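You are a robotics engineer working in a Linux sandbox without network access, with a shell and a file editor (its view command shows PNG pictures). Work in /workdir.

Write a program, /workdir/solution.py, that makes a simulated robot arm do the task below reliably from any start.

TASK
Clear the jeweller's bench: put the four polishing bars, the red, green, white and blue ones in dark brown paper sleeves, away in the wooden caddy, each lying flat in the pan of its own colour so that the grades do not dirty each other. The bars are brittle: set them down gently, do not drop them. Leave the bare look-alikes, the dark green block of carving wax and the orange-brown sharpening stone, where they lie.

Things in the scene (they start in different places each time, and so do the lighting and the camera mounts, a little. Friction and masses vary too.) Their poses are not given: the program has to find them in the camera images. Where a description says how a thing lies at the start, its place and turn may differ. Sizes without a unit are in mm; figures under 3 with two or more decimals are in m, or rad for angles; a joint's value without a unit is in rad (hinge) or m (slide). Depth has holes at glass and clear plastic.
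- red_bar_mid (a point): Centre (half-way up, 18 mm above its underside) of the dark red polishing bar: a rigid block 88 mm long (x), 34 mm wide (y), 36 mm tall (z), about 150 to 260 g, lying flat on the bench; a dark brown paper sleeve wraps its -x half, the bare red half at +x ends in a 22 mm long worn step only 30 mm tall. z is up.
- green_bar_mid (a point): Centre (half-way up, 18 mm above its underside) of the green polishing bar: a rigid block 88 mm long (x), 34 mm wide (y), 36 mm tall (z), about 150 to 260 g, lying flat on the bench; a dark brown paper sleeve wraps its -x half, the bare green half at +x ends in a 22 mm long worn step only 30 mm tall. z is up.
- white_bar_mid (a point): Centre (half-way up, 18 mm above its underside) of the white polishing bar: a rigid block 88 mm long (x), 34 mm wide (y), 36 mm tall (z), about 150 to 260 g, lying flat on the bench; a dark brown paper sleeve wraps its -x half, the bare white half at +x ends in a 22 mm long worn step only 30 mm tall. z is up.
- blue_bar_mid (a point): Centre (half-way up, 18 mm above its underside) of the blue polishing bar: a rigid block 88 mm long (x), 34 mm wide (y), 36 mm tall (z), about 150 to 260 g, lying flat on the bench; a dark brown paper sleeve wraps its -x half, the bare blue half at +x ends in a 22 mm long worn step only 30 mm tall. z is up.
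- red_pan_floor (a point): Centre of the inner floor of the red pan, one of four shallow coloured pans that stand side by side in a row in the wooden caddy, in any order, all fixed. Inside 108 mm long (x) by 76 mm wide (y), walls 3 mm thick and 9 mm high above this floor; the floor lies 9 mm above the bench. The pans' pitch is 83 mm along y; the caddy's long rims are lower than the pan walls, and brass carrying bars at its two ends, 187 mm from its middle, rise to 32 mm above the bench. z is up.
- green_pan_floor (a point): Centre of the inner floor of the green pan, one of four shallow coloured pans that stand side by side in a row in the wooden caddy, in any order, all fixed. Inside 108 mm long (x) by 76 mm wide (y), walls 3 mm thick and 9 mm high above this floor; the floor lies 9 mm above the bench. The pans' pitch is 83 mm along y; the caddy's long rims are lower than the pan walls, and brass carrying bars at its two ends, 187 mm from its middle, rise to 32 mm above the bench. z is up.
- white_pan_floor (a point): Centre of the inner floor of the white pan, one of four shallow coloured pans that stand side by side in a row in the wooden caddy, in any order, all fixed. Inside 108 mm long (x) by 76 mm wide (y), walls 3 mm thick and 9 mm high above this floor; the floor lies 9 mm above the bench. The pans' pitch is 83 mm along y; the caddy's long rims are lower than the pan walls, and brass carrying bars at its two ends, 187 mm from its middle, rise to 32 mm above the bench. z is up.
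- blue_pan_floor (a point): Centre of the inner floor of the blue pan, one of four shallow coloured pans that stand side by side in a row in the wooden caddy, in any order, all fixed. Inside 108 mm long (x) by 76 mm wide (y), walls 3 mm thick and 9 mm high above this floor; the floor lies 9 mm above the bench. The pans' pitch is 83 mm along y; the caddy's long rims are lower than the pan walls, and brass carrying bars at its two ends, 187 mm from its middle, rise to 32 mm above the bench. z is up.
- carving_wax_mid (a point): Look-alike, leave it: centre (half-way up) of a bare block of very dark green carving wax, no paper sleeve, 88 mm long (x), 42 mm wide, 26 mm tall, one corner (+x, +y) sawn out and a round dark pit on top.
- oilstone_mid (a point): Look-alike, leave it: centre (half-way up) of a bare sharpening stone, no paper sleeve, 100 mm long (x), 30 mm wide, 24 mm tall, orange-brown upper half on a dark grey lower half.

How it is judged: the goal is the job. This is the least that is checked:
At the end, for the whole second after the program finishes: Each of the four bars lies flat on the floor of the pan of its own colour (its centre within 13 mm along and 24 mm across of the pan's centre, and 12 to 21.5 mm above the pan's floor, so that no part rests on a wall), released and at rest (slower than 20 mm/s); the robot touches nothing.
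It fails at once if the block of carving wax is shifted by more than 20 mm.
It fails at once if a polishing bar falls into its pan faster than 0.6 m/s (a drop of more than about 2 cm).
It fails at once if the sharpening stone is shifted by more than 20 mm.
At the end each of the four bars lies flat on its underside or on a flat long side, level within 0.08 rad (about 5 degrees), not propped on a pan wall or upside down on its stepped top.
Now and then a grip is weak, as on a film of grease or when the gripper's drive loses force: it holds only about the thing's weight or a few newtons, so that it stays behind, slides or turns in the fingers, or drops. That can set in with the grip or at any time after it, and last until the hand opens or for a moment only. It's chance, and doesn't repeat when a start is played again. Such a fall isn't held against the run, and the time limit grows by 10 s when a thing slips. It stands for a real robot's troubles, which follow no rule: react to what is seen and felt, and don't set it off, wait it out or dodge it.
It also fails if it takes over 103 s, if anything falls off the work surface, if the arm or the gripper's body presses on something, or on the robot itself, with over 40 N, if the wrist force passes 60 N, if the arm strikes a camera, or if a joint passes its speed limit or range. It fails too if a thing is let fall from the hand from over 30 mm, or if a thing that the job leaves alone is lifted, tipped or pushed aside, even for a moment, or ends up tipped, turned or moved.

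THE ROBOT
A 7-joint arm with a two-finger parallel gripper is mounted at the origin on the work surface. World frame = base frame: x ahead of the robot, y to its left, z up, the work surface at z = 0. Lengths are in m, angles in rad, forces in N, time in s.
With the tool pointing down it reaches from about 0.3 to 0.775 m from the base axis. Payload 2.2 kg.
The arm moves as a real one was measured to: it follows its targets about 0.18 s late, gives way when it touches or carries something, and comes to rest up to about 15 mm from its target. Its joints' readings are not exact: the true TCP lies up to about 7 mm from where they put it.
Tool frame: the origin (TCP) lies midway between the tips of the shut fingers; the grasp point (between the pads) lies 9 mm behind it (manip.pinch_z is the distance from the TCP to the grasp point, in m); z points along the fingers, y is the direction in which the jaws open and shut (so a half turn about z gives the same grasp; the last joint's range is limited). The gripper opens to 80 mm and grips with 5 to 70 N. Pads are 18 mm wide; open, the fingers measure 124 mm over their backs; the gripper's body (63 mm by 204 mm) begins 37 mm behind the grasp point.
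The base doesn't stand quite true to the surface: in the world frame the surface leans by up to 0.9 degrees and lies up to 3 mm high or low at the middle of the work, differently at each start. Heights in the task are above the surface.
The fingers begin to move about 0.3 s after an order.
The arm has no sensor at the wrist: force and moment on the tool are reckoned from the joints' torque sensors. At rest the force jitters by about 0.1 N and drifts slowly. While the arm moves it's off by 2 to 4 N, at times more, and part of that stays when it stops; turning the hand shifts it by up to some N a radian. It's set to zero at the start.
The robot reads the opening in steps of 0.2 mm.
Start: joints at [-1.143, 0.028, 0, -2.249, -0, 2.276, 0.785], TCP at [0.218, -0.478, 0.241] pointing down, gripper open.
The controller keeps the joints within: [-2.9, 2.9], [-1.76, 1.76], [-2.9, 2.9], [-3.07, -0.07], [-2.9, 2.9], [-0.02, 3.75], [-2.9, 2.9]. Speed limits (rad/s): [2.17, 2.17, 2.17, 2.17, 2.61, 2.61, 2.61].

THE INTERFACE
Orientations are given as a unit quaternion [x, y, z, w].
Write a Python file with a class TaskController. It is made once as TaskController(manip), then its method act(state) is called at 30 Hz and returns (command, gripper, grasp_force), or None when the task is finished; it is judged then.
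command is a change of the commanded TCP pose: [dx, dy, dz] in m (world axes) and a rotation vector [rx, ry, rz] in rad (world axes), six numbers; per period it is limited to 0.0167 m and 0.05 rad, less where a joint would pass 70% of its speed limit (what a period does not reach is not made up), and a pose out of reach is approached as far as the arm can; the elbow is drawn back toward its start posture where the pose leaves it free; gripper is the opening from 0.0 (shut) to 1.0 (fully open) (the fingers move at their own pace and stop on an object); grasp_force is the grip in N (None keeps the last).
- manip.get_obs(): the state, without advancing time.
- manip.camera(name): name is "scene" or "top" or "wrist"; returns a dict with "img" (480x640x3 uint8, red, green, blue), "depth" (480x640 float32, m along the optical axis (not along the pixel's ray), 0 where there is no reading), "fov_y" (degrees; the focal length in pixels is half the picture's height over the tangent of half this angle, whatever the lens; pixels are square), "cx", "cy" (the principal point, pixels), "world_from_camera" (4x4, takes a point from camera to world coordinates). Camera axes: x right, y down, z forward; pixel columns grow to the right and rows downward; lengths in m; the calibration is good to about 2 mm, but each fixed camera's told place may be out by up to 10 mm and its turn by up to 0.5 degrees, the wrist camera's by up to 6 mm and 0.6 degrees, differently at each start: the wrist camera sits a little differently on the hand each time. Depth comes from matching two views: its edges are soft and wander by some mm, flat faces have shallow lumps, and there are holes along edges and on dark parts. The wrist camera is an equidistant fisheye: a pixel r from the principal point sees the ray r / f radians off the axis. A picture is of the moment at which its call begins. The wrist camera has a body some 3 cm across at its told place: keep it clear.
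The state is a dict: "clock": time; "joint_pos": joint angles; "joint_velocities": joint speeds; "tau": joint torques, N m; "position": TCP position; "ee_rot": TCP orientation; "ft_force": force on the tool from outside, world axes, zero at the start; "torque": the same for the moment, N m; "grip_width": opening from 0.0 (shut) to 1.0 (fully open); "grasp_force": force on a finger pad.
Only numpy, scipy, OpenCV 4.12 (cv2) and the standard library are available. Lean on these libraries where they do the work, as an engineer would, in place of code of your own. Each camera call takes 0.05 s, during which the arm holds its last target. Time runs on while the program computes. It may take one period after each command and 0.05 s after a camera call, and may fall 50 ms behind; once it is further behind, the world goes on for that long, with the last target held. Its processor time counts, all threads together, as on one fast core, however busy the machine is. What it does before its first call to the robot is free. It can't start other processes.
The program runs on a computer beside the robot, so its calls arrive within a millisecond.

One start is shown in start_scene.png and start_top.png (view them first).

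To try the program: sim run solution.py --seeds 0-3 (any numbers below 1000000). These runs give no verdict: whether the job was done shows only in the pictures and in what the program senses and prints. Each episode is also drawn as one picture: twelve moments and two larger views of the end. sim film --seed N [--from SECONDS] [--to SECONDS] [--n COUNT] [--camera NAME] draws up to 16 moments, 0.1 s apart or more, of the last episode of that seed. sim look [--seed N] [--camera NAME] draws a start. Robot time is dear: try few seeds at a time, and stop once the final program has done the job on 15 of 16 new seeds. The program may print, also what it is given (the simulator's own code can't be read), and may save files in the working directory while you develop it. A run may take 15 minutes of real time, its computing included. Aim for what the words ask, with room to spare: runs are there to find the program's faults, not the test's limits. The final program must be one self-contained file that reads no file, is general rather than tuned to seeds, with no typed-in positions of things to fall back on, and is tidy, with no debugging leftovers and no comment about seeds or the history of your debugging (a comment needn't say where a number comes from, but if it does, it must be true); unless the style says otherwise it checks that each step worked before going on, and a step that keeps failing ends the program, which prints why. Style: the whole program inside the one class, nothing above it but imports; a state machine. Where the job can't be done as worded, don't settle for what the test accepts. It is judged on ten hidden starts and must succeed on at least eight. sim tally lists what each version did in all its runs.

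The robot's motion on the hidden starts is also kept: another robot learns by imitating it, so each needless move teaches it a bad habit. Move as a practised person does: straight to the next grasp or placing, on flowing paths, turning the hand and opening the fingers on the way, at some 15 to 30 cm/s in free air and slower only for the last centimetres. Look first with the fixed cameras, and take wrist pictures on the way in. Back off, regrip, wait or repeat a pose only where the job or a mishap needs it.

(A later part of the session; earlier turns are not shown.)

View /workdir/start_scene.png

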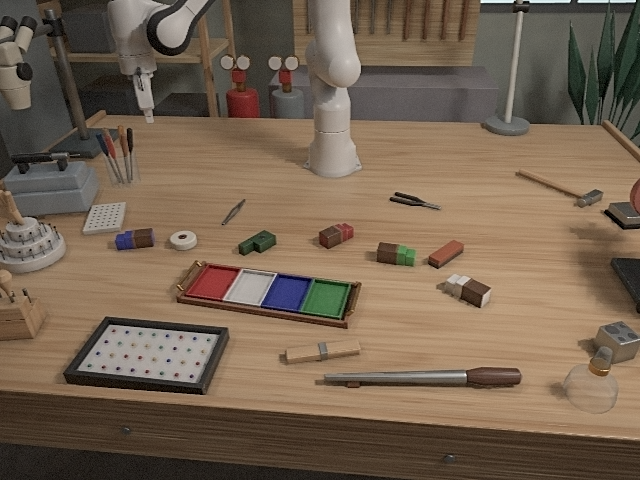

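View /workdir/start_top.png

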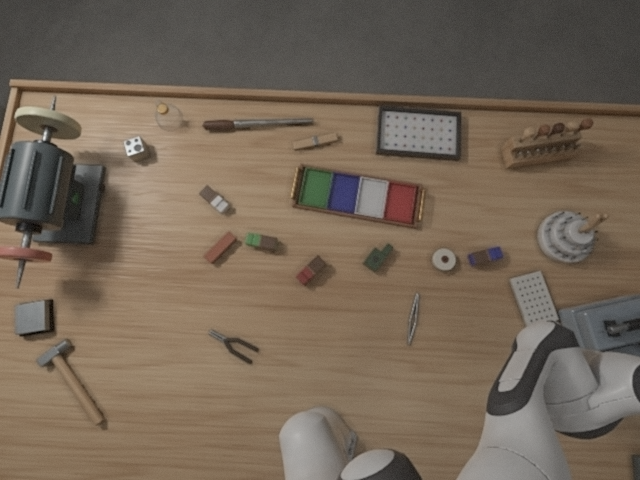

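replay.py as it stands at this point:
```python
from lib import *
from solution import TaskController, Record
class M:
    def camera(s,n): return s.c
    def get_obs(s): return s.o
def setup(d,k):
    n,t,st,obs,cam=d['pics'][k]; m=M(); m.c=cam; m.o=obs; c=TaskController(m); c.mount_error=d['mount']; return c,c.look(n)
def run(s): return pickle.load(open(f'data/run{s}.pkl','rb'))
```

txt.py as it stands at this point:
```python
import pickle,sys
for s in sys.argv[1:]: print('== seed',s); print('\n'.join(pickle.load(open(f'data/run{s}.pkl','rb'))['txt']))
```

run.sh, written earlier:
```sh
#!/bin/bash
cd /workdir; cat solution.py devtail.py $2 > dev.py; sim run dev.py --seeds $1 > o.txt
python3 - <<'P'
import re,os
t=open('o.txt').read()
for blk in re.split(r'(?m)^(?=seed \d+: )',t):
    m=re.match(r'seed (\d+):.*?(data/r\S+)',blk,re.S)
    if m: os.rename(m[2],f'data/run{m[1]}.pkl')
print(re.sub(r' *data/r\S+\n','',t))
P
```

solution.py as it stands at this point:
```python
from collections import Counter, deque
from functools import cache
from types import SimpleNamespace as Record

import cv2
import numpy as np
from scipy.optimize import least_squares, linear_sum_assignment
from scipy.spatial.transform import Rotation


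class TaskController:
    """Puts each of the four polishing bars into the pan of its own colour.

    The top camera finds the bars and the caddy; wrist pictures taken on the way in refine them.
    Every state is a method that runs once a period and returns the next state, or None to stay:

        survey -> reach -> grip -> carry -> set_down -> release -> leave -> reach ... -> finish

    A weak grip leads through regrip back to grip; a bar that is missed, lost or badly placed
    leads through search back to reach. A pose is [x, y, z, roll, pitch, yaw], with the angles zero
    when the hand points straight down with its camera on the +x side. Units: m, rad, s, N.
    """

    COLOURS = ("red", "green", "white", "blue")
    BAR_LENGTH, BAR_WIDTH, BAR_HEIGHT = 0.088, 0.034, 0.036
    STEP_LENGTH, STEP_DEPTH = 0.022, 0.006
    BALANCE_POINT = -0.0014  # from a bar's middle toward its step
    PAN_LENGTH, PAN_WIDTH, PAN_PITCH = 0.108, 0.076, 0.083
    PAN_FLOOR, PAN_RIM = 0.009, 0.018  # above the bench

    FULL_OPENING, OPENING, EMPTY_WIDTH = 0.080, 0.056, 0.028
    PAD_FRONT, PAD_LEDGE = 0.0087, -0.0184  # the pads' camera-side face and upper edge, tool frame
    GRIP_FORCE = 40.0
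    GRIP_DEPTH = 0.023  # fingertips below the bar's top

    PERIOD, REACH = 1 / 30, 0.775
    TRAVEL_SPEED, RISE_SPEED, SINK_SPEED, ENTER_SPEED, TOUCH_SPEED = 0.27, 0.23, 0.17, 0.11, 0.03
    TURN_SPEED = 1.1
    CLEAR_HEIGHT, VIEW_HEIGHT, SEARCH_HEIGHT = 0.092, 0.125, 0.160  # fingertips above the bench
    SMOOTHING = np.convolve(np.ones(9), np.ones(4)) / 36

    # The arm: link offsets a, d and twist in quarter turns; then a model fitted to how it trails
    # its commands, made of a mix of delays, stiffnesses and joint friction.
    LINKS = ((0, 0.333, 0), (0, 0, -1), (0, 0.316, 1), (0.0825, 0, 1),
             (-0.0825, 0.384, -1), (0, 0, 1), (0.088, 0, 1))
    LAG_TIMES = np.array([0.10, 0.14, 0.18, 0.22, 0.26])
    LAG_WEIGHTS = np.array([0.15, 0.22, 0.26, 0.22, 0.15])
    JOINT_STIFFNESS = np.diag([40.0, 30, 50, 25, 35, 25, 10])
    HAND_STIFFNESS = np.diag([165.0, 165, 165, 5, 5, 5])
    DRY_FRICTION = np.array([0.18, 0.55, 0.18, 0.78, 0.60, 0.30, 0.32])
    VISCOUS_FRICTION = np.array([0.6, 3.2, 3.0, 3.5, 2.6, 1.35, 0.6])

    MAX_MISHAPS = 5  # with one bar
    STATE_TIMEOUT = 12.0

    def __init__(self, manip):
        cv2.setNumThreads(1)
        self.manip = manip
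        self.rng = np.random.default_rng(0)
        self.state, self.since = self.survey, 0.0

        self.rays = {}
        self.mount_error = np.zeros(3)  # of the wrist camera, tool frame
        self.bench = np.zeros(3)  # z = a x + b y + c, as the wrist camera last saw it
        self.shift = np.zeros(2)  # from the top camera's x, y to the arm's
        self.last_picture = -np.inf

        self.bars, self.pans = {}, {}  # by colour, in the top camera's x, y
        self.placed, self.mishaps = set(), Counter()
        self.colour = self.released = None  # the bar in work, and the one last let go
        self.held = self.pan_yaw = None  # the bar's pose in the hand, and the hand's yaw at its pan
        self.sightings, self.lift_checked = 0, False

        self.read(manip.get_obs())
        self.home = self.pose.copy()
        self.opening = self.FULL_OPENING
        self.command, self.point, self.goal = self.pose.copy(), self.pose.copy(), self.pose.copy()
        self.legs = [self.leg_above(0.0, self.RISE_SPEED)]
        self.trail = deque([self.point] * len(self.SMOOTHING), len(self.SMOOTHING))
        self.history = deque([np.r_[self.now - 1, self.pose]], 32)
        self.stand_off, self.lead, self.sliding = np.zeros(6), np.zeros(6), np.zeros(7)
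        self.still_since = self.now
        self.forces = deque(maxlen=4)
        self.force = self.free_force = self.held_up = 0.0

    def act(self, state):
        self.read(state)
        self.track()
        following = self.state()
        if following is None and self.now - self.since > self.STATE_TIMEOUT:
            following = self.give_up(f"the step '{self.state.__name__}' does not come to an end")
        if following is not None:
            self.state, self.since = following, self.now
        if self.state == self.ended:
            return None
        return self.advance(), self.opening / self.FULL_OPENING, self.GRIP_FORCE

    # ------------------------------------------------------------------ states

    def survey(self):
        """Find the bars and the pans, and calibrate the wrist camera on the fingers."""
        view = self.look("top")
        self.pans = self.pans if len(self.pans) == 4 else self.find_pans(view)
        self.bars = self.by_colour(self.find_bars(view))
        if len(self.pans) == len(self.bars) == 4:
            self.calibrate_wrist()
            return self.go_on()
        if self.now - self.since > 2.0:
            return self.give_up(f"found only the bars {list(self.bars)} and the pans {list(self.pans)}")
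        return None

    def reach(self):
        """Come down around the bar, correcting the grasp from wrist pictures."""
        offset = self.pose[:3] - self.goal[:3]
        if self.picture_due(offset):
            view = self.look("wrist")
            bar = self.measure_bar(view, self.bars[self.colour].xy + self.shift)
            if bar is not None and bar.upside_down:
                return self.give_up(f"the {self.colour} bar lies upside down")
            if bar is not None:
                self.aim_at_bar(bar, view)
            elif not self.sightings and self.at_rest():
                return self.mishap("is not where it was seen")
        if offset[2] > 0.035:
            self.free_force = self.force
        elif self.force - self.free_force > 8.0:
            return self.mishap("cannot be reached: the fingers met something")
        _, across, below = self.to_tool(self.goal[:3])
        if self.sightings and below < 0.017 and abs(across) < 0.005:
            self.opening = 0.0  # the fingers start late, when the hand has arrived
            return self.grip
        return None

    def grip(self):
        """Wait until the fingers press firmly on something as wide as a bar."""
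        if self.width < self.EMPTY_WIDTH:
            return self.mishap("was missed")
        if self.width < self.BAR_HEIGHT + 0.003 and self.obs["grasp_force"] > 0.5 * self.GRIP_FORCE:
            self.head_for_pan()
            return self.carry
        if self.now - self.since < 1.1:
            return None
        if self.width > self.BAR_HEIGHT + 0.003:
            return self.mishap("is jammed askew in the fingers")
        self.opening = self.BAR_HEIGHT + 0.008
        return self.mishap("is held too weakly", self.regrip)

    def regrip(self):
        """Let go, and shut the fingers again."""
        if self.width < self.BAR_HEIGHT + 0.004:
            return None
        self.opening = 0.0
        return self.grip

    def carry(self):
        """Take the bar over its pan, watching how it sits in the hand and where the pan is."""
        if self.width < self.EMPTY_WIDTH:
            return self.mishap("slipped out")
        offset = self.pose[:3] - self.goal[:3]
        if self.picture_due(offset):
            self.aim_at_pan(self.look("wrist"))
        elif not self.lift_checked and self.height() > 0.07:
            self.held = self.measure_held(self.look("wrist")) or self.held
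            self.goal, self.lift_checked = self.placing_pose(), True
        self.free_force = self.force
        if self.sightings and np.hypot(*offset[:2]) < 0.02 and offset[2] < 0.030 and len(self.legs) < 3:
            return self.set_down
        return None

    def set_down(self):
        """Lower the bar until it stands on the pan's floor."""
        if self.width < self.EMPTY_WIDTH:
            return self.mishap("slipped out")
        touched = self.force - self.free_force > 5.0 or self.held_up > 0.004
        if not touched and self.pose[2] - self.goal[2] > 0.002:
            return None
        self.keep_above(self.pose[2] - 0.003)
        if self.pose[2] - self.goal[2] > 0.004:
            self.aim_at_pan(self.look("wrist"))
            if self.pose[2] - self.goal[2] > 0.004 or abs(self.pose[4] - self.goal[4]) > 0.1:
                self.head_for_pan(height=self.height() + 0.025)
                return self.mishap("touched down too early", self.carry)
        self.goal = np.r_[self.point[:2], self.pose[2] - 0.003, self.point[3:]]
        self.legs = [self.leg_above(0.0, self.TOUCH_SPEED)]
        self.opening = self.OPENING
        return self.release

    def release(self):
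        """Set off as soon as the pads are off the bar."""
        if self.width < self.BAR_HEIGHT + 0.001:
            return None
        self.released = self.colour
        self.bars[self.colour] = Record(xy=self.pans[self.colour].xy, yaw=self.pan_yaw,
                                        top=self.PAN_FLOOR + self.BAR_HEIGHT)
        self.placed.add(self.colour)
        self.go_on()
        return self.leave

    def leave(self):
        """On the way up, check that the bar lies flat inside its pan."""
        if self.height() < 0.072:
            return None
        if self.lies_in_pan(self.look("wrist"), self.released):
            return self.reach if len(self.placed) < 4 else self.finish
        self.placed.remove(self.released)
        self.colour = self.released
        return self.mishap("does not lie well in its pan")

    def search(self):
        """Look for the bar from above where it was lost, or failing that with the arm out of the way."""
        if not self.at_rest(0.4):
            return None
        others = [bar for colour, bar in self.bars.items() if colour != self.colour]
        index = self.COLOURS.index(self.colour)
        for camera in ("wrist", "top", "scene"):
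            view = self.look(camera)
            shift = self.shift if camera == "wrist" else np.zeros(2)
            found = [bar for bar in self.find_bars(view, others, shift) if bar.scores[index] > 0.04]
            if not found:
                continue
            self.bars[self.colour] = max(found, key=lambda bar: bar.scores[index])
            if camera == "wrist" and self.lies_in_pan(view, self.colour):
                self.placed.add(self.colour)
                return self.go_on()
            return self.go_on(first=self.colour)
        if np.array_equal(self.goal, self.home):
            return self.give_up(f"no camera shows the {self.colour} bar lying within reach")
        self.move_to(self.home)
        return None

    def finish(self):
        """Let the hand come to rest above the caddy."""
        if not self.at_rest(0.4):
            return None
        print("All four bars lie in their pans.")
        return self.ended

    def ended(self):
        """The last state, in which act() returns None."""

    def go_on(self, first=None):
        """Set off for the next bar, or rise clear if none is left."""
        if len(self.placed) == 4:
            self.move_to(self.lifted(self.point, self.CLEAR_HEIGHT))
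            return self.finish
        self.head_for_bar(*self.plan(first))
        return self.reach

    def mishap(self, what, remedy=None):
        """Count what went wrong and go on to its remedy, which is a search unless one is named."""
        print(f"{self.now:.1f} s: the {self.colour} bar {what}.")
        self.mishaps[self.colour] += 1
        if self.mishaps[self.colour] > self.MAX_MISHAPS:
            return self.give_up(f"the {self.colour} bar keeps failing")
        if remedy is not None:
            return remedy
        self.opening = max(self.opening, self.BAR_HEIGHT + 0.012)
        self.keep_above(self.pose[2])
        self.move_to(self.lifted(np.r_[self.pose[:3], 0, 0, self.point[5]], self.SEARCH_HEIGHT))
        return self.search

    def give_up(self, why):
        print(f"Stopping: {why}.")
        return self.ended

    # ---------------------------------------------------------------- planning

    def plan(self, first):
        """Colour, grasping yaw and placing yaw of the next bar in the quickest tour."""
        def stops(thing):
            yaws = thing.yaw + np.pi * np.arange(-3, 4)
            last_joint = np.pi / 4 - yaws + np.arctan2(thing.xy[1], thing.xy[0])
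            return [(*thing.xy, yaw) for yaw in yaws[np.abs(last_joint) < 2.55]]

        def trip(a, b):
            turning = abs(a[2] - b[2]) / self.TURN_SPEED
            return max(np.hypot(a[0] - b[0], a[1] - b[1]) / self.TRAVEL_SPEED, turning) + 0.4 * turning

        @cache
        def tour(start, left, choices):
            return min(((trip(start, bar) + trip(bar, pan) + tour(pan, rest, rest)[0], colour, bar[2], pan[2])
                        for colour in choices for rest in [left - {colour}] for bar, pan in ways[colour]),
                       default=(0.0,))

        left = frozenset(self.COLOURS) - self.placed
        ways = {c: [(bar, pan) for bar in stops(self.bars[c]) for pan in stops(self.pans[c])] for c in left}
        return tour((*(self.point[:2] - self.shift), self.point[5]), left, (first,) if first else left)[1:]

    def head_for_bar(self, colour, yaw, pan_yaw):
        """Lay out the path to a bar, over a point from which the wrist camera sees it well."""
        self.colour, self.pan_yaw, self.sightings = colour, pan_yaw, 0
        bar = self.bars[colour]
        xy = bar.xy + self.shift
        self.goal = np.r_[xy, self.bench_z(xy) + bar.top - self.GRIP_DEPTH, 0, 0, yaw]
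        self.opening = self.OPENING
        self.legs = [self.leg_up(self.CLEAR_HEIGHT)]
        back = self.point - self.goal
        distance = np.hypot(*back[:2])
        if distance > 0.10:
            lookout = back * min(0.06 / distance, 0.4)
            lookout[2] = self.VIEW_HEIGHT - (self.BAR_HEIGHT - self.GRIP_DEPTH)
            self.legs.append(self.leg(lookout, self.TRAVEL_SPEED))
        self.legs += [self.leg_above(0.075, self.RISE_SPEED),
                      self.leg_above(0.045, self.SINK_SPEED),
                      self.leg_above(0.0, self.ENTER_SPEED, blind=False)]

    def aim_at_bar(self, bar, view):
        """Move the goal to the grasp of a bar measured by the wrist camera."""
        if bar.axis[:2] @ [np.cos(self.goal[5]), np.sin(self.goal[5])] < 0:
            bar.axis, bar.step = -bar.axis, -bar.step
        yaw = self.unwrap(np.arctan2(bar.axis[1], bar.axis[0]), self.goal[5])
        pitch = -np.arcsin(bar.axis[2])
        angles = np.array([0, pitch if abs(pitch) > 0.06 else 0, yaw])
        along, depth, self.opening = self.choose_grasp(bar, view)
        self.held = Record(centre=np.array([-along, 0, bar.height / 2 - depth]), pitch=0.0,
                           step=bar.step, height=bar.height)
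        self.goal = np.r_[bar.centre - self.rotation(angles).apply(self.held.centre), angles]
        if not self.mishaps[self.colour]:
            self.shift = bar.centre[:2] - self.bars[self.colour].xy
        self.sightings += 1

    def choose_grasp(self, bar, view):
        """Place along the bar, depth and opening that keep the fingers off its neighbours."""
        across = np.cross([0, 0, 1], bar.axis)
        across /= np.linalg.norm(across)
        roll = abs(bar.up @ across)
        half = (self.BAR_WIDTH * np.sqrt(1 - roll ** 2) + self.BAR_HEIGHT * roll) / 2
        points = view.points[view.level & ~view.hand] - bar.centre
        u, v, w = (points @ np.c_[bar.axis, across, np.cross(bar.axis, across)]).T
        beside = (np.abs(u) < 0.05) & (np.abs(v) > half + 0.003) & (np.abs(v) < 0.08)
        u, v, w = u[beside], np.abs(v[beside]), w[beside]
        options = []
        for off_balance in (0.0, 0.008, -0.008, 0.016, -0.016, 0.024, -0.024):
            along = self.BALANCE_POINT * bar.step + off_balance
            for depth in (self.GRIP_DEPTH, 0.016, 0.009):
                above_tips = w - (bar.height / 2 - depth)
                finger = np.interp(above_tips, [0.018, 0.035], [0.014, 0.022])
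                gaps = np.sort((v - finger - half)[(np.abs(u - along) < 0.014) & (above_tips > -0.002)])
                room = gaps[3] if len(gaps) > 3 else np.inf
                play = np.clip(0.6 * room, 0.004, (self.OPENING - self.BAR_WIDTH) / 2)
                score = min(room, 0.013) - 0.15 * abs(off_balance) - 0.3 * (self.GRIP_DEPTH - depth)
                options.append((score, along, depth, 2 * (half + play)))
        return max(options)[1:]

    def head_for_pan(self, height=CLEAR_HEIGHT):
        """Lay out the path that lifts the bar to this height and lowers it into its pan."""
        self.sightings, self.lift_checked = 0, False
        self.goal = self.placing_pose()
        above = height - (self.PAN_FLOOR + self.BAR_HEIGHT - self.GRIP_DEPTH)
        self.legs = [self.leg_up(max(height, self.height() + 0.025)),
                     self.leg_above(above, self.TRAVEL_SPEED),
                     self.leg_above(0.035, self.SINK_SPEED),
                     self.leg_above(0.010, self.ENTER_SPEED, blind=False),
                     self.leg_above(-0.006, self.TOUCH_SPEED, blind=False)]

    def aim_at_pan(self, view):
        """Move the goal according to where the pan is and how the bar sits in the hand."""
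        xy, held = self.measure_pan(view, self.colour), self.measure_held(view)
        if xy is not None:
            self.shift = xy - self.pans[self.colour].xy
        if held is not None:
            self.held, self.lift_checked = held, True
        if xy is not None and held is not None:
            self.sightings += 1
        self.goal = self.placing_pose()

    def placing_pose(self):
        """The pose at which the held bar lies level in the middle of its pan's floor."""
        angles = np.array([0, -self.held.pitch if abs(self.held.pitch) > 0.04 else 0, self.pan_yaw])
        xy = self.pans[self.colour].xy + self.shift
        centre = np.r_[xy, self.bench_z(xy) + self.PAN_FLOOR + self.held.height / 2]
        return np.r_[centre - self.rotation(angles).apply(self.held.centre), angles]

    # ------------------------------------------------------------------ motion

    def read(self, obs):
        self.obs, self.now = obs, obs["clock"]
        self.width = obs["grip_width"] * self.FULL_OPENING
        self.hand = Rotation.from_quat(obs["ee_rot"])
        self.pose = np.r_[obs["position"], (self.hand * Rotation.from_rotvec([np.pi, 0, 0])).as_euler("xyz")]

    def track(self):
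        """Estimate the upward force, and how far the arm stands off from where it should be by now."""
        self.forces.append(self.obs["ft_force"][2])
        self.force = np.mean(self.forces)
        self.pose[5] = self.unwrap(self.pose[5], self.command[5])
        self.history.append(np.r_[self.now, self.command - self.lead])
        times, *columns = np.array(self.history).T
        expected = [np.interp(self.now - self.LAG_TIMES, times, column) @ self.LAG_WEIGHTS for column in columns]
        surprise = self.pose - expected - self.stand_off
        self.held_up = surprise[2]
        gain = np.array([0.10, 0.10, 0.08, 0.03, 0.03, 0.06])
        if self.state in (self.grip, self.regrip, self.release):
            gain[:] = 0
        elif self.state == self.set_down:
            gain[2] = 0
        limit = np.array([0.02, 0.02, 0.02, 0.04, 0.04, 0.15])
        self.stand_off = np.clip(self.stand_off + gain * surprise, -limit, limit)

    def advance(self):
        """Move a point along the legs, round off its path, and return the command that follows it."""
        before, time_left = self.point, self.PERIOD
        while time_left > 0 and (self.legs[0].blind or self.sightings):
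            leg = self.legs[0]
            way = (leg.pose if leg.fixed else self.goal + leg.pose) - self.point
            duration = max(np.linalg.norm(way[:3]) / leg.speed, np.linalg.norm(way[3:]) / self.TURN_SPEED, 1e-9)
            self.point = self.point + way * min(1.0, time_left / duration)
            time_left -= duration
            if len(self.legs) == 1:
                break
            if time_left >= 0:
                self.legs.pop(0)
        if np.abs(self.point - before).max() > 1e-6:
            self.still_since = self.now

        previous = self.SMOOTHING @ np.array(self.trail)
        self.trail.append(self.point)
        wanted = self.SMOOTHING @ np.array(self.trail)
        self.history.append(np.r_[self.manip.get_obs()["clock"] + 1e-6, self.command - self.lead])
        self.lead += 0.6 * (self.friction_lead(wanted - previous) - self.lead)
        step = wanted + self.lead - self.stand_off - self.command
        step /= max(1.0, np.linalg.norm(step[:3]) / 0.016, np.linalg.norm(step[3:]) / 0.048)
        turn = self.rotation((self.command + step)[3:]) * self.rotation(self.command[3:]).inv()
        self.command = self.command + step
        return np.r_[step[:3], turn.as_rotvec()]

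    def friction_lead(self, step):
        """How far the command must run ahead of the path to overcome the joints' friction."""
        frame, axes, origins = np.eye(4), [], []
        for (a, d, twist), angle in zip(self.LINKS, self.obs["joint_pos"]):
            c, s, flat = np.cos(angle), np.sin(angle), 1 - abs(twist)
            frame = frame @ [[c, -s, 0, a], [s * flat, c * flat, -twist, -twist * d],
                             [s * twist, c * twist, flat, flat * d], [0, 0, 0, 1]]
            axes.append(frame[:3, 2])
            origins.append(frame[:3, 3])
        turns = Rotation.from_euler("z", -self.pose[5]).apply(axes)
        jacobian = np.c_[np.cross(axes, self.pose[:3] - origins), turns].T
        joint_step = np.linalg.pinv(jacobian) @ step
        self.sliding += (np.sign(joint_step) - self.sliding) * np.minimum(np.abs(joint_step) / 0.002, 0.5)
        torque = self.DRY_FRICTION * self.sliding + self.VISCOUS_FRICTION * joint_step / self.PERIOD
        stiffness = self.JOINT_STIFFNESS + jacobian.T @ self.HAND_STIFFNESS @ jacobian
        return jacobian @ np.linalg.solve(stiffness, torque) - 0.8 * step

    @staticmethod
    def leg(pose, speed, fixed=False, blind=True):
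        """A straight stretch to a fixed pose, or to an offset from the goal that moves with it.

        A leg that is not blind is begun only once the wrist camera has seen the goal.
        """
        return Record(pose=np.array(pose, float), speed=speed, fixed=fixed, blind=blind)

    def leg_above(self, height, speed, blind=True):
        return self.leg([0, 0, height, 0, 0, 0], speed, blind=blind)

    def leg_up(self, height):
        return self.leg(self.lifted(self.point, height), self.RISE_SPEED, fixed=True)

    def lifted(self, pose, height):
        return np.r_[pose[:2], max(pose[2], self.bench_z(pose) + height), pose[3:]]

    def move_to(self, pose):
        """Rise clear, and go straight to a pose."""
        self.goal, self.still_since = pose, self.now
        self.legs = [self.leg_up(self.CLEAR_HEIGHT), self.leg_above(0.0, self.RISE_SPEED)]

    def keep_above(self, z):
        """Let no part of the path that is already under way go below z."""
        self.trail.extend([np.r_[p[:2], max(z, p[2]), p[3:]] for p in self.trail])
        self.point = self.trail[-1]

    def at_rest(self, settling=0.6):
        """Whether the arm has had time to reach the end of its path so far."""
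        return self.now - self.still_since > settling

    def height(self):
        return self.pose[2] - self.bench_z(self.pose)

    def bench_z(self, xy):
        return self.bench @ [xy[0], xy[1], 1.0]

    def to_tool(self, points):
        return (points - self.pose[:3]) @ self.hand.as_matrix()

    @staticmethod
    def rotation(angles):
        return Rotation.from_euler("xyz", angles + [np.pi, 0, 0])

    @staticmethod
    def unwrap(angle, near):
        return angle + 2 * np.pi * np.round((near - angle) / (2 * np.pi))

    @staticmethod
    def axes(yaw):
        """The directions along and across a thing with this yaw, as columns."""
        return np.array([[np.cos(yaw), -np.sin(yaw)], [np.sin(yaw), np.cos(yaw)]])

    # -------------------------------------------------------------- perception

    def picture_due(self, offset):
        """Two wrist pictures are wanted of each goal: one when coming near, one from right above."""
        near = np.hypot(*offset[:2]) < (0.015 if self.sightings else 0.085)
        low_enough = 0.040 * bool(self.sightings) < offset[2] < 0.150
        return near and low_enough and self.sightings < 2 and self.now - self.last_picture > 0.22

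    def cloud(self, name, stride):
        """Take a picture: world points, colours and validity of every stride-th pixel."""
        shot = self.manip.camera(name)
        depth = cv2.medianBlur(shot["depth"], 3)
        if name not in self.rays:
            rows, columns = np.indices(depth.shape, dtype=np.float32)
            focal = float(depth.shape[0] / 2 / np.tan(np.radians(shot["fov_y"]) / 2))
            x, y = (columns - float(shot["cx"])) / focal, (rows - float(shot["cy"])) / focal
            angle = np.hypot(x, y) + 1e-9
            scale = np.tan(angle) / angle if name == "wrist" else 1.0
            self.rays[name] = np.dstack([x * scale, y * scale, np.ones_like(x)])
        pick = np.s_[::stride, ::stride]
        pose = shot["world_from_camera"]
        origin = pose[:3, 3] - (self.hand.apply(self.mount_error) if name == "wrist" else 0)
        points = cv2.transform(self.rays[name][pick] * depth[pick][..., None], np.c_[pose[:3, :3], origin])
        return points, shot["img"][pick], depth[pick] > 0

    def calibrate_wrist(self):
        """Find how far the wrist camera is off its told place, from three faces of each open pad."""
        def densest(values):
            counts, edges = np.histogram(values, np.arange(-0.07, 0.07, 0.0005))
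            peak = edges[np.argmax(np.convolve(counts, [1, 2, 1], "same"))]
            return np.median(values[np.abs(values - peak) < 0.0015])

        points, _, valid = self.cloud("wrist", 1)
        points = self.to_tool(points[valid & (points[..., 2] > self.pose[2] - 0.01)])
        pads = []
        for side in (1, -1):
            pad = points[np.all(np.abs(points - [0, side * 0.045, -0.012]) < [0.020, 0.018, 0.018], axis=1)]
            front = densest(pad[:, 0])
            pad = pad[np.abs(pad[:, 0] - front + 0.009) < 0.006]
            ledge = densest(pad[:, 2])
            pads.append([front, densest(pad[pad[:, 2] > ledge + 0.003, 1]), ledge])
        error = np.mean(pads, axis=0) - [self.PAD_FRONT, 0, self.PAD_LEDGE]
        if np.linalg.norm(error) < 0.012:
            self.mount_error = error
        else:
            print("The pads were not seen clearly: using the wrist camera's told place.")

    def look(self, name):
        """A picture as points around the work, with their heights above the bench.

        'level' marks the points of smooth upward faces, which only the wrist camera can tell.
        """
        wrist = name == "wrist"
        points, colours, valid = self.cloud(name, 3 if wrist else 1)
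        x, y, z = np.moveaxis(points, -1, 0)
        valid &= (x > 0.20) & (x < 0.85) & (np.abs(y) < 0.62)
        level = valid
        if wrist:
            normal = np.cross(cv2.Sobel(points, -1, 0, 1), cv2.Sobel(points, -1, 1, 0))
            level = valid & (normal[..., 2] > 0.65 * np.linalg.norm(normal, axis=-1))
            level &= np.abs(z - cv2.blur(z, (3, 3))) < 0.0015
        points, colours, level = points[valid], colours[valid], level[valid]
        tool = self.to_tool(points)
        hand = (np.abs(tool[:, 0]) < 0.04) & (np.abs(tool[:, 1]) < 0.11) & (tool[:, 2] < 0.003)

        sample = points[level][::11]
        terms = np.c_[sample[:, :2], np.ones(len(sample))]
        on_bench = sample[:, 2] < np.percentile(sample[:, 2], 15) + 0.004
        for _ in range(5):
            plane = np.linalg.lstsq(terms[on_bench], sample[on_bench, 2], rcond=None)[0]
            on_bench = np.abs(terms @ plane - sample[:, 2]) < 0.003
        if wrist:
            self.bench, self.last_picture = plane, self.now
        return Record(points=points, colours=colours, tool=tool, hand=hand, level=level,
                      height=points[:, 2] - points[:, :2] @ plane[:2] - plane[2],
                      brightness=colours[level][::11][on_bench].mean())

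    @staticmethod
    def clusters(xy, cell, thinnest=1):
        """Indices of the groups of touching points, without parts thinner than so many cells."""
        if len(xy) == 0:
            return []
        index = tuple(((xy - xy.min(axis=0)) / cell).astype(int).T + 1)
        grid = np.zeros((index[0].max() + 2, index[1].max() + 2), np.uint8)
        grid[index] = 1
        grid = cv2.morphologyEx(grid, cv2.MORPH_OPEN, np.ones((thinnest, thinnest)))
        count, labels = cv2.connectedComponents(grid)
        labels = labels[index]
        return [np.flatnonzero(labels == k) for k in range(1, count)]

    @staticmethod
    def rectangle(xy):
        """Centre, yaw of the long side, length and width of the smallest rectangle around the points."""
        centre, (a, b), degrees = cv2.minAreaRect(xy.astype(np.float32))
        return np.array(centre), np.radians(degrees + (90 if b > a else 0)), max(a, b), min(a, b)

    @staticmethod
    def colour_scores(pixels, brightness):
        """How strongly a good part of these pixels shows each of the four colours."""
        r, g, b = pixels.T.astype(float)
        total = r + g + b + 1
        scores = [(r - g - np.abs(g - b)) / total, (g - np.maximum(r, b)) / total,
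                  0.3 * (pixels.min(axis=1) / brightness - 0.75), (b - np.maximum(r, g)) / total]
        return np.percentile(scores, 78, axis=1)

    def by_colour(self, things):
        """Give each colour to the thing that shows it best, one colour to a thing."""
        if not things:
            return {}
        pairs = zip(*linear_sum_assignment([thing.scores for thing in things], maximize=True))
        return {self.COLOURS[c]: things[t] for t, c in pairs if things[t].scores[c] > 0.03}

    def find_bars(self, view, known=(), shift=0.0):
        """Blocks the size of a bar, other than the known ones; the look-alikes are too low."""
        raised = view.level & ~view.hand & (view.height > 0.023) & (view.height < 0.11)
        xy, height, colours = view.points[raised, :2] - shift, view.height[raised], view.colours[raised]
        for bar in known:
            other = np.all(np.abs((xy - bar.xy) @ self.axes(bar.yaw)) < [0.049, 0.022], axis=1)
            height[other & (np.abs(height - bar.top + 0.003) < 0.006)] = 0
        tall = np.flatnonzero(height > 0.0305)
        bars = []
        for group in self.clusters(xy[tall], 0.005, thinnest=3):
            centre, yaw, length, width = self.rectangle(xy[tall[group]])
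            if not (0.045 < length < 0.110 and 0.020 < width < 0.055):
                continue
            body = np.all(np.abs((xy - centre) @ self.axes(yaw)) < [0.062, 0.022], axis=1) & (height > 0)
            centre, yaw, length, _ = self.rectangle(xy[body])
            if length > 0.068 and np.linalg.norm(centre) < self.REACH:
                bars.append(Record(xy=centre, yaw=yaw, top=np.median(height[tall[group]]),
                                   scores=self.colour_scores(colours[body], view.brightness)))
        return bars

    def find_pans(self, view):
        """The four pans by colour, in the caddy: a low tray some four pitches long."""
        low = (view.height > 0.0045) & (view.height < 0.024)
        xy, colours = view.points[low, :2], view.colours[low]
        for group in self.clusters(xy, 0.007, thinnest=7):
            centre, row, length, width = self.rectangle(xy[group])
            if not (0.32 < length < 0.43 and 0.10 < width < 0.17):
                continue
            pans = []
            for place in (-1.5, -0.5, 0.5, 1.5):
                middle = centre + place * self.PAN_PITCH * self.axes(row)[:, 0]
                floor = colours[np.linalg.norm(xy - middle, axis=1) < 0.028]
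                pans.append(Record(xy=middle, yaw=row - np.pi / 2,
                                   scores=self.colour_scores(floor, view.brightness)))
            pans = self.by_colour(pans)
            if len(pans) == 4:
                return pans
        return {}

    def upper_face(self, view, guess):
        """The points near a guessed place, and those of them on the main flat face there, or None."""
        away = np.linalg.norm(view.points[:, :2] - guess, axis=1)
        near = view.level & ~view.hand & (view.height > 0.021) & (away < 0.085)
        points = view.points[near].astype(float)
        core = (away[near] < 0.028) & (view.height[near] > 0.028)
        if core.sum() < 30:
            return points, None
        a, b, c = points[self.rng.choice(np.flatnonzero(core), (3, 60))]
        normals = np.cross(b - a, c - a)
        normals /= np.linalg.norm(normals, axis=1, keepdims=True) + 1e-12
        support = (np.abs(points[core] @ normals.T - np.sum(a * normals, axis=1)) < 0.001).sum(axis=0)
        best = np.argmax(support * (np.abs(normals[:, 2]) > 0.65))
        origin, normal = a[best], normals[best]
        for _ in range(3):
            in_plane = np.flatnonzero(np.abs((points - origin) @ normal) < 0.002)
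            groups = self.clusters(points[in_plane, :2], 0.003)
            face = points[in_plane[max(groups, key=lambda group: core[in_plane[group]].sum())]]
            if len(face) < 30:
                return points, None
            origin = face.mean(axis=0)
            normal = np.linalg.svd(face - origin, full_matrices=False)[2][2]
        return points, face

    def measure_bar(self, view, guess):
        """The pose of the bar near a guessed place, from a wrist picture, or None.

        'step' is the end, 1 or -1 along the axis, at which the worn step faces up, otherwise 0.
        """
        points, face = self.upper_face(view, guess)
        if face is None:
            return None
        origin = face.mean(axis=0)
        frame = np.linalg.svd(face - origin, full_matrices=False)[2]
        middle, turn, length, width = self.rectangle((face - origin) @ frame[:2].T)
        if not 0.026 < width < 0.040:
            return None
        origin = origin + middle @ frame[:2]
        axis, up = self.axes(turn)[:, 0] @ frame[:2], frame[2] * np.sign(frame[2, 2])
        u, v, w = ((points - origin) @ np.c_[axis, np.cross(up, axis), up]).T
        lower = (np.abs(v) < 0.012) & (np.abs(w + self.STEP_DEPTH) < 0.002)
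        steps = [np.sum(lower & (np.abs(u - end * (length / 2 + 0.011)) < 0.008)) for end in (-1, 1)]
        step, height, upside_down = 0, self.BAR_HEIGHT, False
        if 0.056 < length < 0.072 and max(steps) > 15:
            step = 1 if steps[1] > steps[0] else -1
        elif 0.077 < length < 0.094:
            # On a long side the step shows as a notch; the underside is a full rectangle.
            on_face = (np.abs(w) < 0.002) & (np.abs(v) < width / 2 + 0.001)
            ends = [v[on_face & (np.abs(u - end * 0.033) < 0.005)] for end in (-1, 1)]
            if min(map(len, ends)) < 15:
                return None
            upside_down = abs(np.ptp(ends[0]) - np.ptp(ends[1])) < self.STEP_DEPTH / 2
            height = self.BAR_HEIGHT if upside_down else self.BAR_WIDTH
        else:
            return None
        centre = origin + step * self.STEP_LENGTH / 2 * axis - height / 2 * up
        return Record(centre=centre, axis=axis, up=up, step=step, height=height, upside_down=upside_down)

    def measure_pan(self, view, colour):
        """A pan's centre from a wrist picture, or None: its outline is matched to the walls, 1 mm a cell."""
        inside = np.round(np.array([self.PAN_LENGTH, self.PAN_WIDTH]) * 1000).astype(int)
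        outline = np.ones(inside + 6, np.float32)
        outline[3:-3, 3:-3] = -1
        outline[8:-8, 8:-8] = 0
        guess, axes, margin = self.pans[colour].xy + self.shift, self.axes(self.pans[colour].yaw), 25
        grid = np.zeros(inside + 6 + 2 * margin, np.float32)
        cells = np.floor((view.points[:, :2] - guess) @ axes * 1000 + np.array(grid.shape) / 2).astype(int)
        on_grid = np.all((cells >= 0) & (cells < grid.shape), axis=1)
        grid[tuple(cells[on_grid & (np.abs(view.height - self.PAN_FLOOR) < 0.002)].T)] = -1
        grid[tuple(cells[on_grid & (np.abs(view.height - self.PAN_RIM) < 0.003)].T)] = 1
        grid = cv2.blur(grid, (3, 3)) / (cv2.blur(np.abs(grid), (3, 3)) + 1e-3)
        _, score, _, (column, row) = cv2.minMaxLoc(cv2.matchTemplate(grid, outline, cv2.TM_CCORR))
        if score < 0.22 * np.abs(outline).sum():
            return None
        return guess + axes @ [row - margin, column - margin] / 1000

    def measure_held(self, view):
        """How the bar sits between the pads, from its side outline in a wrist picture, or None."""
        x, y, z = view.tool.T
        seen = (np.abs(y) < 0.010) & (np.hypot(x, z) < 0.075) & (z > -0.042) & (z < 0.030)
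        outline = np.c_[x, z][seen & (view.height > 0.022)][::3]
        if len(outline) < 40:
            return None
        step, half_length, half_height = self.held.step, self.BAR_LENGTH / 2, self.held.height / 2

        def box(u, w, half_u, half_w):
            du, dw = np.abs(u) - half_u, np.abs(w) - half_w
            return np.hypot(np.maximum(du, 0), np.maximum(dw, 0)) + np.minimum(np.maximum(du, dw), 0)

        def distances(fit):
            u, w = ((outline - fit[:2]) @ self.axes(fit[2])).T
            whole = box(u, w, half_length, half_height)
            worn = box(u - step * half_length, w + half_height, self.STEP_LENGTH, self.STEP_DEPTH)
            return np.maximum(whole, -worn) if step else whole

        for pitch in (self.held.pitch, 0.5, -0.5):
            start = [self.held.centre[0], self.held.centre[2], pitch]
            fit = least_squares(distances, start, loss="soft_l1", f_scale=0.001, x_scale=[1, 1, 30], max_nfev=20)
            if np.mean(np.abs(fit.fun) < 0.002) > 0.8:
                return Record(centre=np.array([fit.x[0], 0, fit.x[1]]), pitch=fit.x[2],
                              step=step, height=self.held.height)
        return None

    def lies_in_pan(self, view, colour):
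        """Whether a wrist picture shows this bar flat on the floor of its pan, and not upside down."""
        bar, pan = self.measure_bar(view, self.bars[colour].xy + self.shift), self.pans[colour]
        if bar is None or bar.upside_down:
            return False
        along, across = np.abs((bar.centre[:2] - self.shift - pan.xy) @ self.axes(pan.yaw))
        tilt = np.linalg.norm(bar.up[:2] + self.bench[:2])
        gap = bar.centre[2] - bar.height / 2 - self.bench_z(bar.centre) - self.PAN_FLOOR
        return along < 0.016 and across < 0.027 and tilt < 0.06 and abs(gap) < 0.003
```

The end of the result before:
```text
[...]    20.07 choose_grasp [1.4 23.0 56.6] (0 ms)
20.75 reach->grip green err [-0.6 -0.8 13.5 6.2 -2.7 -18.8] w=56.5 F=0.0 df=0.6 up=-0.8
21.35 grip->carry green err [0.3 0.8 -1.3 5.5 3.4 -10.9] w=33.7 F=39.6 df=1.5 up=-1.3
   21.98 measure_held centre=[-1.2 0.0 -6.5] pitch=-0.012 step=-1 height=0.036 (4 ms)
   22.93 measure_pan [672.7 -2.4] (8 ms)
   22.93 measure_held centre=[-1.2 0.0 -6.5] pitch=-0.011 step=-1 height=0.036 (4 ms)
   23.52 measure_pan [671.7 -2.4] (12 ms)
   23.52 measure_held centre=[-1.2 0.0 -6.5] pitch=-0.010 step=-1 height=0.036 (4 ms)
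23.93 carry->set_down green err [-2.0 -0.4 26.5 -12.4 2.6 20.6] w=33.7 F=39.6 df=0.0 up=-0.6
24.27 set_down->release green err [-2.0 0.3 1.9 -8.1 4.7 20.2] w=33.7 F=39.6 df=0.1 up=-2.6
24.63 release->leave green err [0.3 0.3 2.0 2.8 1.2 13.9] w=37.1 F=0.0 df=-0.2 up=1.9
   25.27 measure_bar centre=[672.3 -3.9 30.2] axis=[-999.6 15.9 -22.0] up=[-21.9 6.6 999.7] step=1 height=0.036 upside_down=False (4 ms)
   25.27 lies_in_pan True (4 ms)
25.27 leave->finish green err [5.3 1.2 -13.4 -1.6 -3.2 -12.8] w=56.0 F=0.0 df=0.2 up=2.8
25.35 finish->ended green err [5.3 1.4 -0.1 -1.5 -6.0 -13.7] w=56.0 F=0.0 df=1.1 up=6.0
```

```bash
cd /workdir; cat > stats.py <<'E'
from replay import *
import sys
for s in sys.argv[1:]:
    d=run(s); L=d['log']; t=np.array([l['t'] for l in L]); z=np.array([l['pose'][2] for l in L]); vz=np.gradient(z,t); o=[]
    for i in range(1,len(L)-12):
        if L[i]['state']=='release' and L[i-1]['state']=='set_down':
            zc=z[i+7]; j=i-8+np.argmax(z[i-8:i+8]<zc+.0007); o.append('%.0f'%(-vz[j-1]*1000))
    f=[l['obs']['grasp_force'] for l in L if l['state'] in('carry','set_down')]
    h=[(x.split('centre=[')[1].split(']')[0].split(),x.split('pitch=')[1].split()[0]) for x in d['txt'] if 'measure_held centre' in x]
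    print(s,'touch mm/s',o,'grip min %.1f'%min(f),'held x %.1f..%.1f z %.1f..%.1f pitch %.2f'%(min(float(a[0]) for a,b in h),max(float(a[0]) for a,b in h),min(float(a[2]) for a,b in h),max(float(a[2]) for a,b in h),max(abs(float(b)) for a,b in h)),'None:',sum('None' in x for x in d['txt']),'pics',len(d['pics'])-2,'T %.1f'%t[-1])
E
python3 stats.py 4 5 6 7; cat > showbar.py <<'E'
from replay import *
import sys
o=[]
for a in sys.argv[1:]:
  s,t=a.split(':'); t=float(t); d=run(s); k=np.argmin([abs(p[1]-t) for p in d['pics']]); c,v=setup(d,k); print(d['pics'][k][:3])
  g=[l for l in d['log'] if l['t']>=t-.02][0]['goal']
  if d['pics'][k][2] in('leave','search'): g=c.pose
  im=np.full((480,640,3),255,'u1'); m=v.level&~v.hand&(v.height>.005); p=(-(v.points[m,:2]-g[:2])*2500+[240,320]).astype(int); ok=(p>=0).all(1)&(p<[479,639]).all(1)
  col=cv2.applyColorMap(np.clip(v.height[m]/.06*255,0,255).astype('u1')[:,None],cv2.COLORMAP_TURBO)[:,0]
  for a in(0,1):
    for b in(0,1): im[p[ok,0]+a,p[ok,1]+b]=col[ok]
  o.append(np.hstack([d['pics'][k][4]['img'][...,::-1],im]))
cv2.imwrite('d.png',np.vstack(o))
E
python3 showbar.py 5:13.2 5:13.62 4:7.25
```

View /workdir/d.png

```text
4 touch mm/s ['30', '24', '27', '20'] grip min 39.8 held x -2.5..0.1 z -6.2..-5.4 pitch 0.01 None: 2 pics 28 T 26.4
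5 touch mm/s ['33', '23', '23', '26'] grip min 39.6 held x -6.9..-1.2 z -6.5..-4.9 pitch 0.01 None: 1 pics 27 T 25.4
6 touch mm/s ['36', '25', '24', '27'] grip min 40.0 held x -4.8..-1.0 z -6.2..-5.1 pitch 0.01 None: 1 pics 27 T 26.1
7 touch mm/s ['26', '22', '13', '25'] grip min 39.7 held x -1.8..0.2 z -6.5..-5.4 pitch 0.03 None: 1 pics 27 T 26.2
('wrist', 13.2, 'reach')
('wrist', 13.6167, 'reach')
('wrist', 7.25, 'reach')
```

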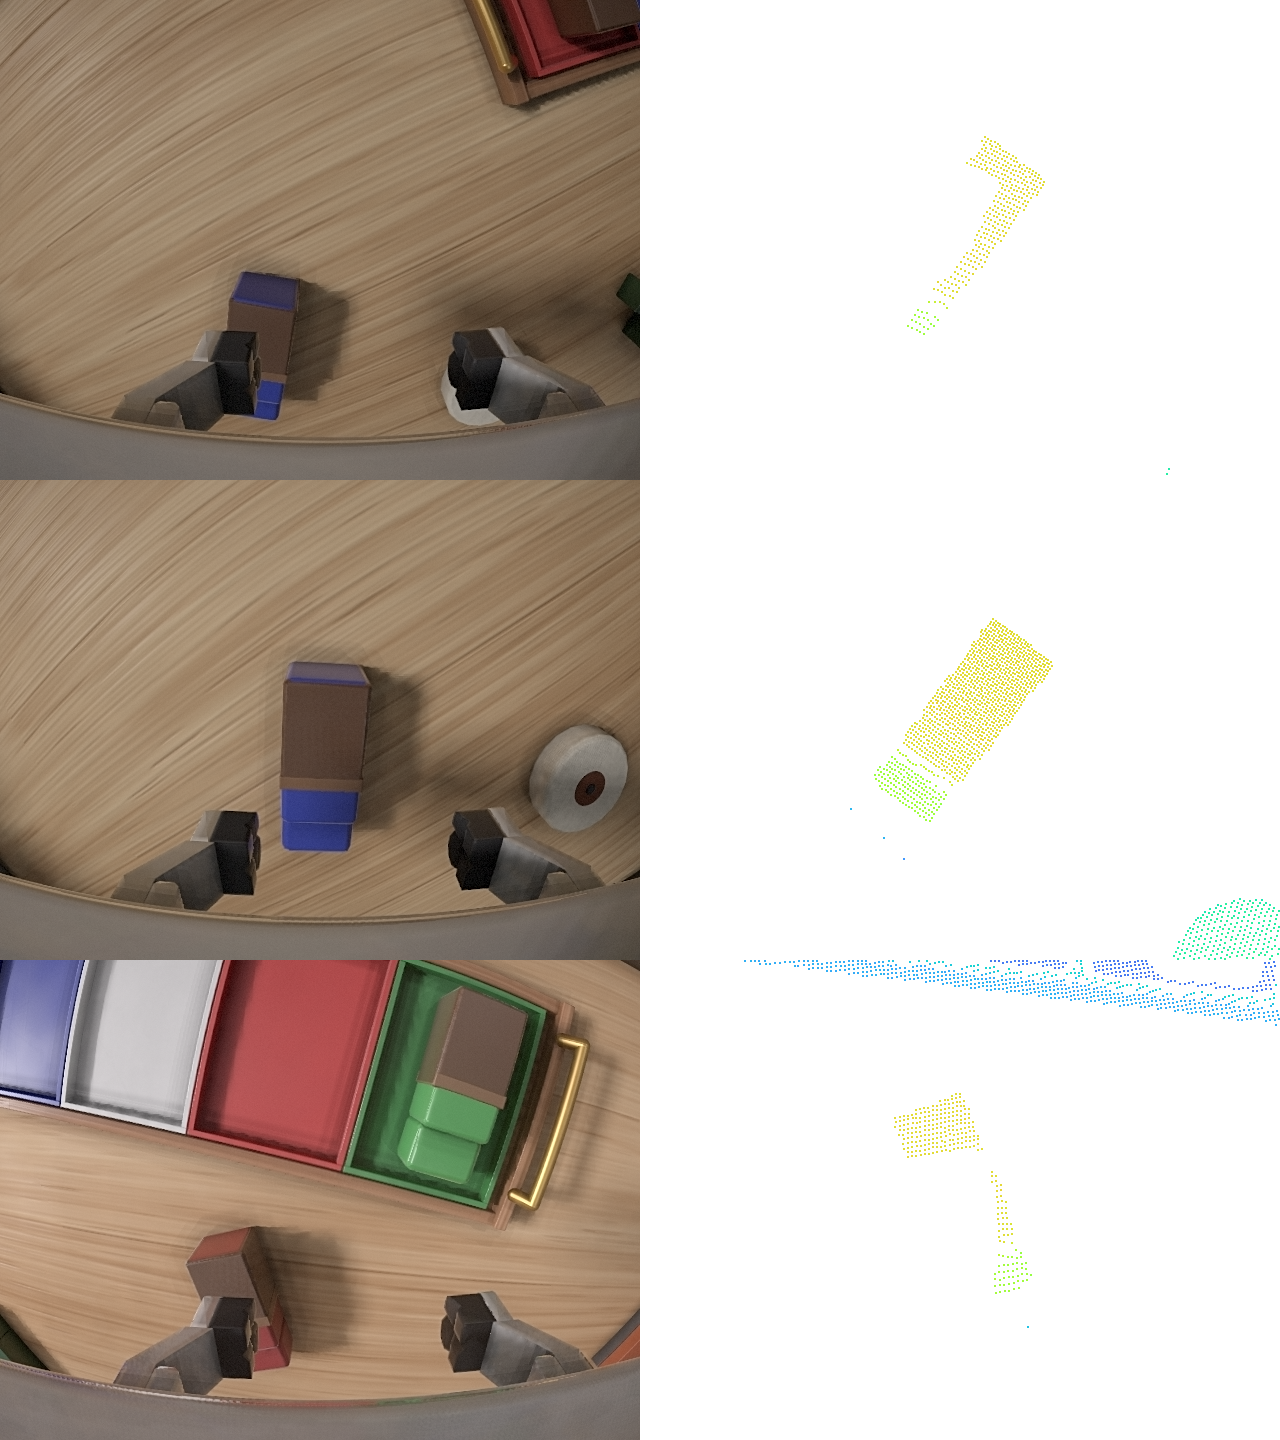

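```bash
cd /workdir; python3 - <<'E'
s=open('solution.py').read()
s=s.replace("""        steps = [np.sum(lower & (np.abs(u - end * (length / 2 + 0.011)) < 0.008)) for end in (-1, 1)]
        step, height, upside_down = 0, self.BAR_HEIGHT, False
        if 0.056 < length < 0.072 and max(steps) > 15:
            step = 1 if steps[1] > steps[0] else -1
""","""        treads = {end: end * u[lower & (np.abs(end * u - length / 2 - 0.013) < 0.012)] for end in (-1, 1)}
        step, height, upside_down = 0, self.BAR_HEIGHT, False
        if 0.056 < length < 0.074 and max(map(len, treads.values())) > 15:
            step = max(treads, key=lambda end: len(treads[end]))
            origin += step * axis * (np.percentile(treads[step], 97) - length / 2) / 2
""").replace("""        centre = origin + step * self.STEP_LENGTH / 2 * axis - height / 2 * up
        return Record(centre=centre, axis=axis, up=up, step=step, height=height, upside_down=upside_down)""","""        return Record(centre=origin - height / 2 * up, axis=axis, up=up, step=step, height=height,
                      upside_down=upside_down)""").replace("""        if not self.at_rest(0.4):
            return None
        print(""","""        if not self.at_rest():
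            return None
        print(""")
open('solution.py','w').write(s)
E
cat > inj_drop.py <<'E'

_T=TaskController
class TaskController(_T):
    plan_t=None
    def inject(s,r):
        if r is None: return r
        if s.plan_t is None: s.plan_t={}; s.done=set(); s.until=-1; s.r2=np.random.default_rng(int(abs(s.mount_error[0])*1e7))
        if s.state.__name__ in('carry','set_down') and s.colour not in s.done:
            t=s.plan_t.setdefault(s.colour,s.now+s.r2.uniform(0,1.7))
            if s.now>t: s.done.add(s.colour); s.until=s.now+.17; s.txt.append('%.2f INJECT'%s.now)
        if s.now<s.until: return r[0],.55,r[2]
        return r
E
./run.sh 20-21 inj_drop.py; python3 txt.py 20 21 | grep -v "measure_pan\|measure_held c"
```

```text
seed 20: stopped at 44.13 s: the program stopped with an error, or used up its computing time (44.13 s, 0.1 s of it while the program computed)
  peaks (forces smoothed over 0.04 s; joint_speed as a share of its limit): {'wrist_N': 5.06, 'joint_speed': 0.57}
  printed:
    Traceback (most recent call last):
      File "/workdir/dev.py", line 791, in act
        pickle.dump(dict(log=s.log,pics=s.pics,txt=s.txt,mount=s.mount_error),open(f,'wb')); print(f)
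        ~~~~~~~~~~~^^^^^^^^^^^^^^^^^^^^^^^^^^^^^^^^^^^^^^^^^^^^^^^^^^^^^^^^^^^^^^^^^^^^^^^^
    OSError: [Errno 27] File too large
    4.5 s: the green bar slipped out.
    16.0 s: the red bar slipped out.
    26.9 s: the blue bar slipped out.
    32.8 s: the white bar slipped out.
    All four bars lie in their pans.
seed 21: stopped at 48.04 s: the program stopped with an error, or used up its computing time (48.04 s, 0.06 s of it while the program computed)
  peaks (forces smoothed over 0.04 s; joint_speed as a share of its limit): {'wrist_N': 5.62, 'joint_speed': 0.57}
  printed:
    Traceback (most recent call last):
      File "/workdir/dev.py", line 791, in act
        pickle.dump(dict(log=s.log,pics=s.pics,txt=s.txt,mount=s.mount_error),open(f,'wb')); print(f)
        ~~~~~~~~~~~^^^^^^^^^^^^^^^^^^^^^^^^^^^^^^^^^^^^^^^^^^^^^^^^^^^^^^^^^^^^^^^^^^^^^^^^
    OSError: [Errno 27] File too large
    4.7 s: the blue bar slipped out.
    14.1 s: the green bar slipped out.
    25.7 s: the white bar slipped out.
    28.4 s: the white bar is not where it was seen.
    37.7 s: the red bar slipped out.
    41.1 s: the red bar slipped out.
    All four bars lie in their pans.
seed 20 drawn, picture: /workdir/pics/film_23_20.png
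seed 21 drawn, picture: /workdir/pics/film_23_21.png
2 run

== seed 20
Traceback (most recent call last):
  File "/workdir/txt.py", line 2, in <module>
    for s in sys.argv[1:]: print('== seed',s); print('\n'.join(pickle.load(open(f'data/run{s}.pkl','rb'))['txt']))
                                                                           ~~~~^^^^^^^^^^^^^^^^^^^^^^^^^
FileNotFoundError: [Errno 2] No such file or directory: 'data/run20.pkl'
```

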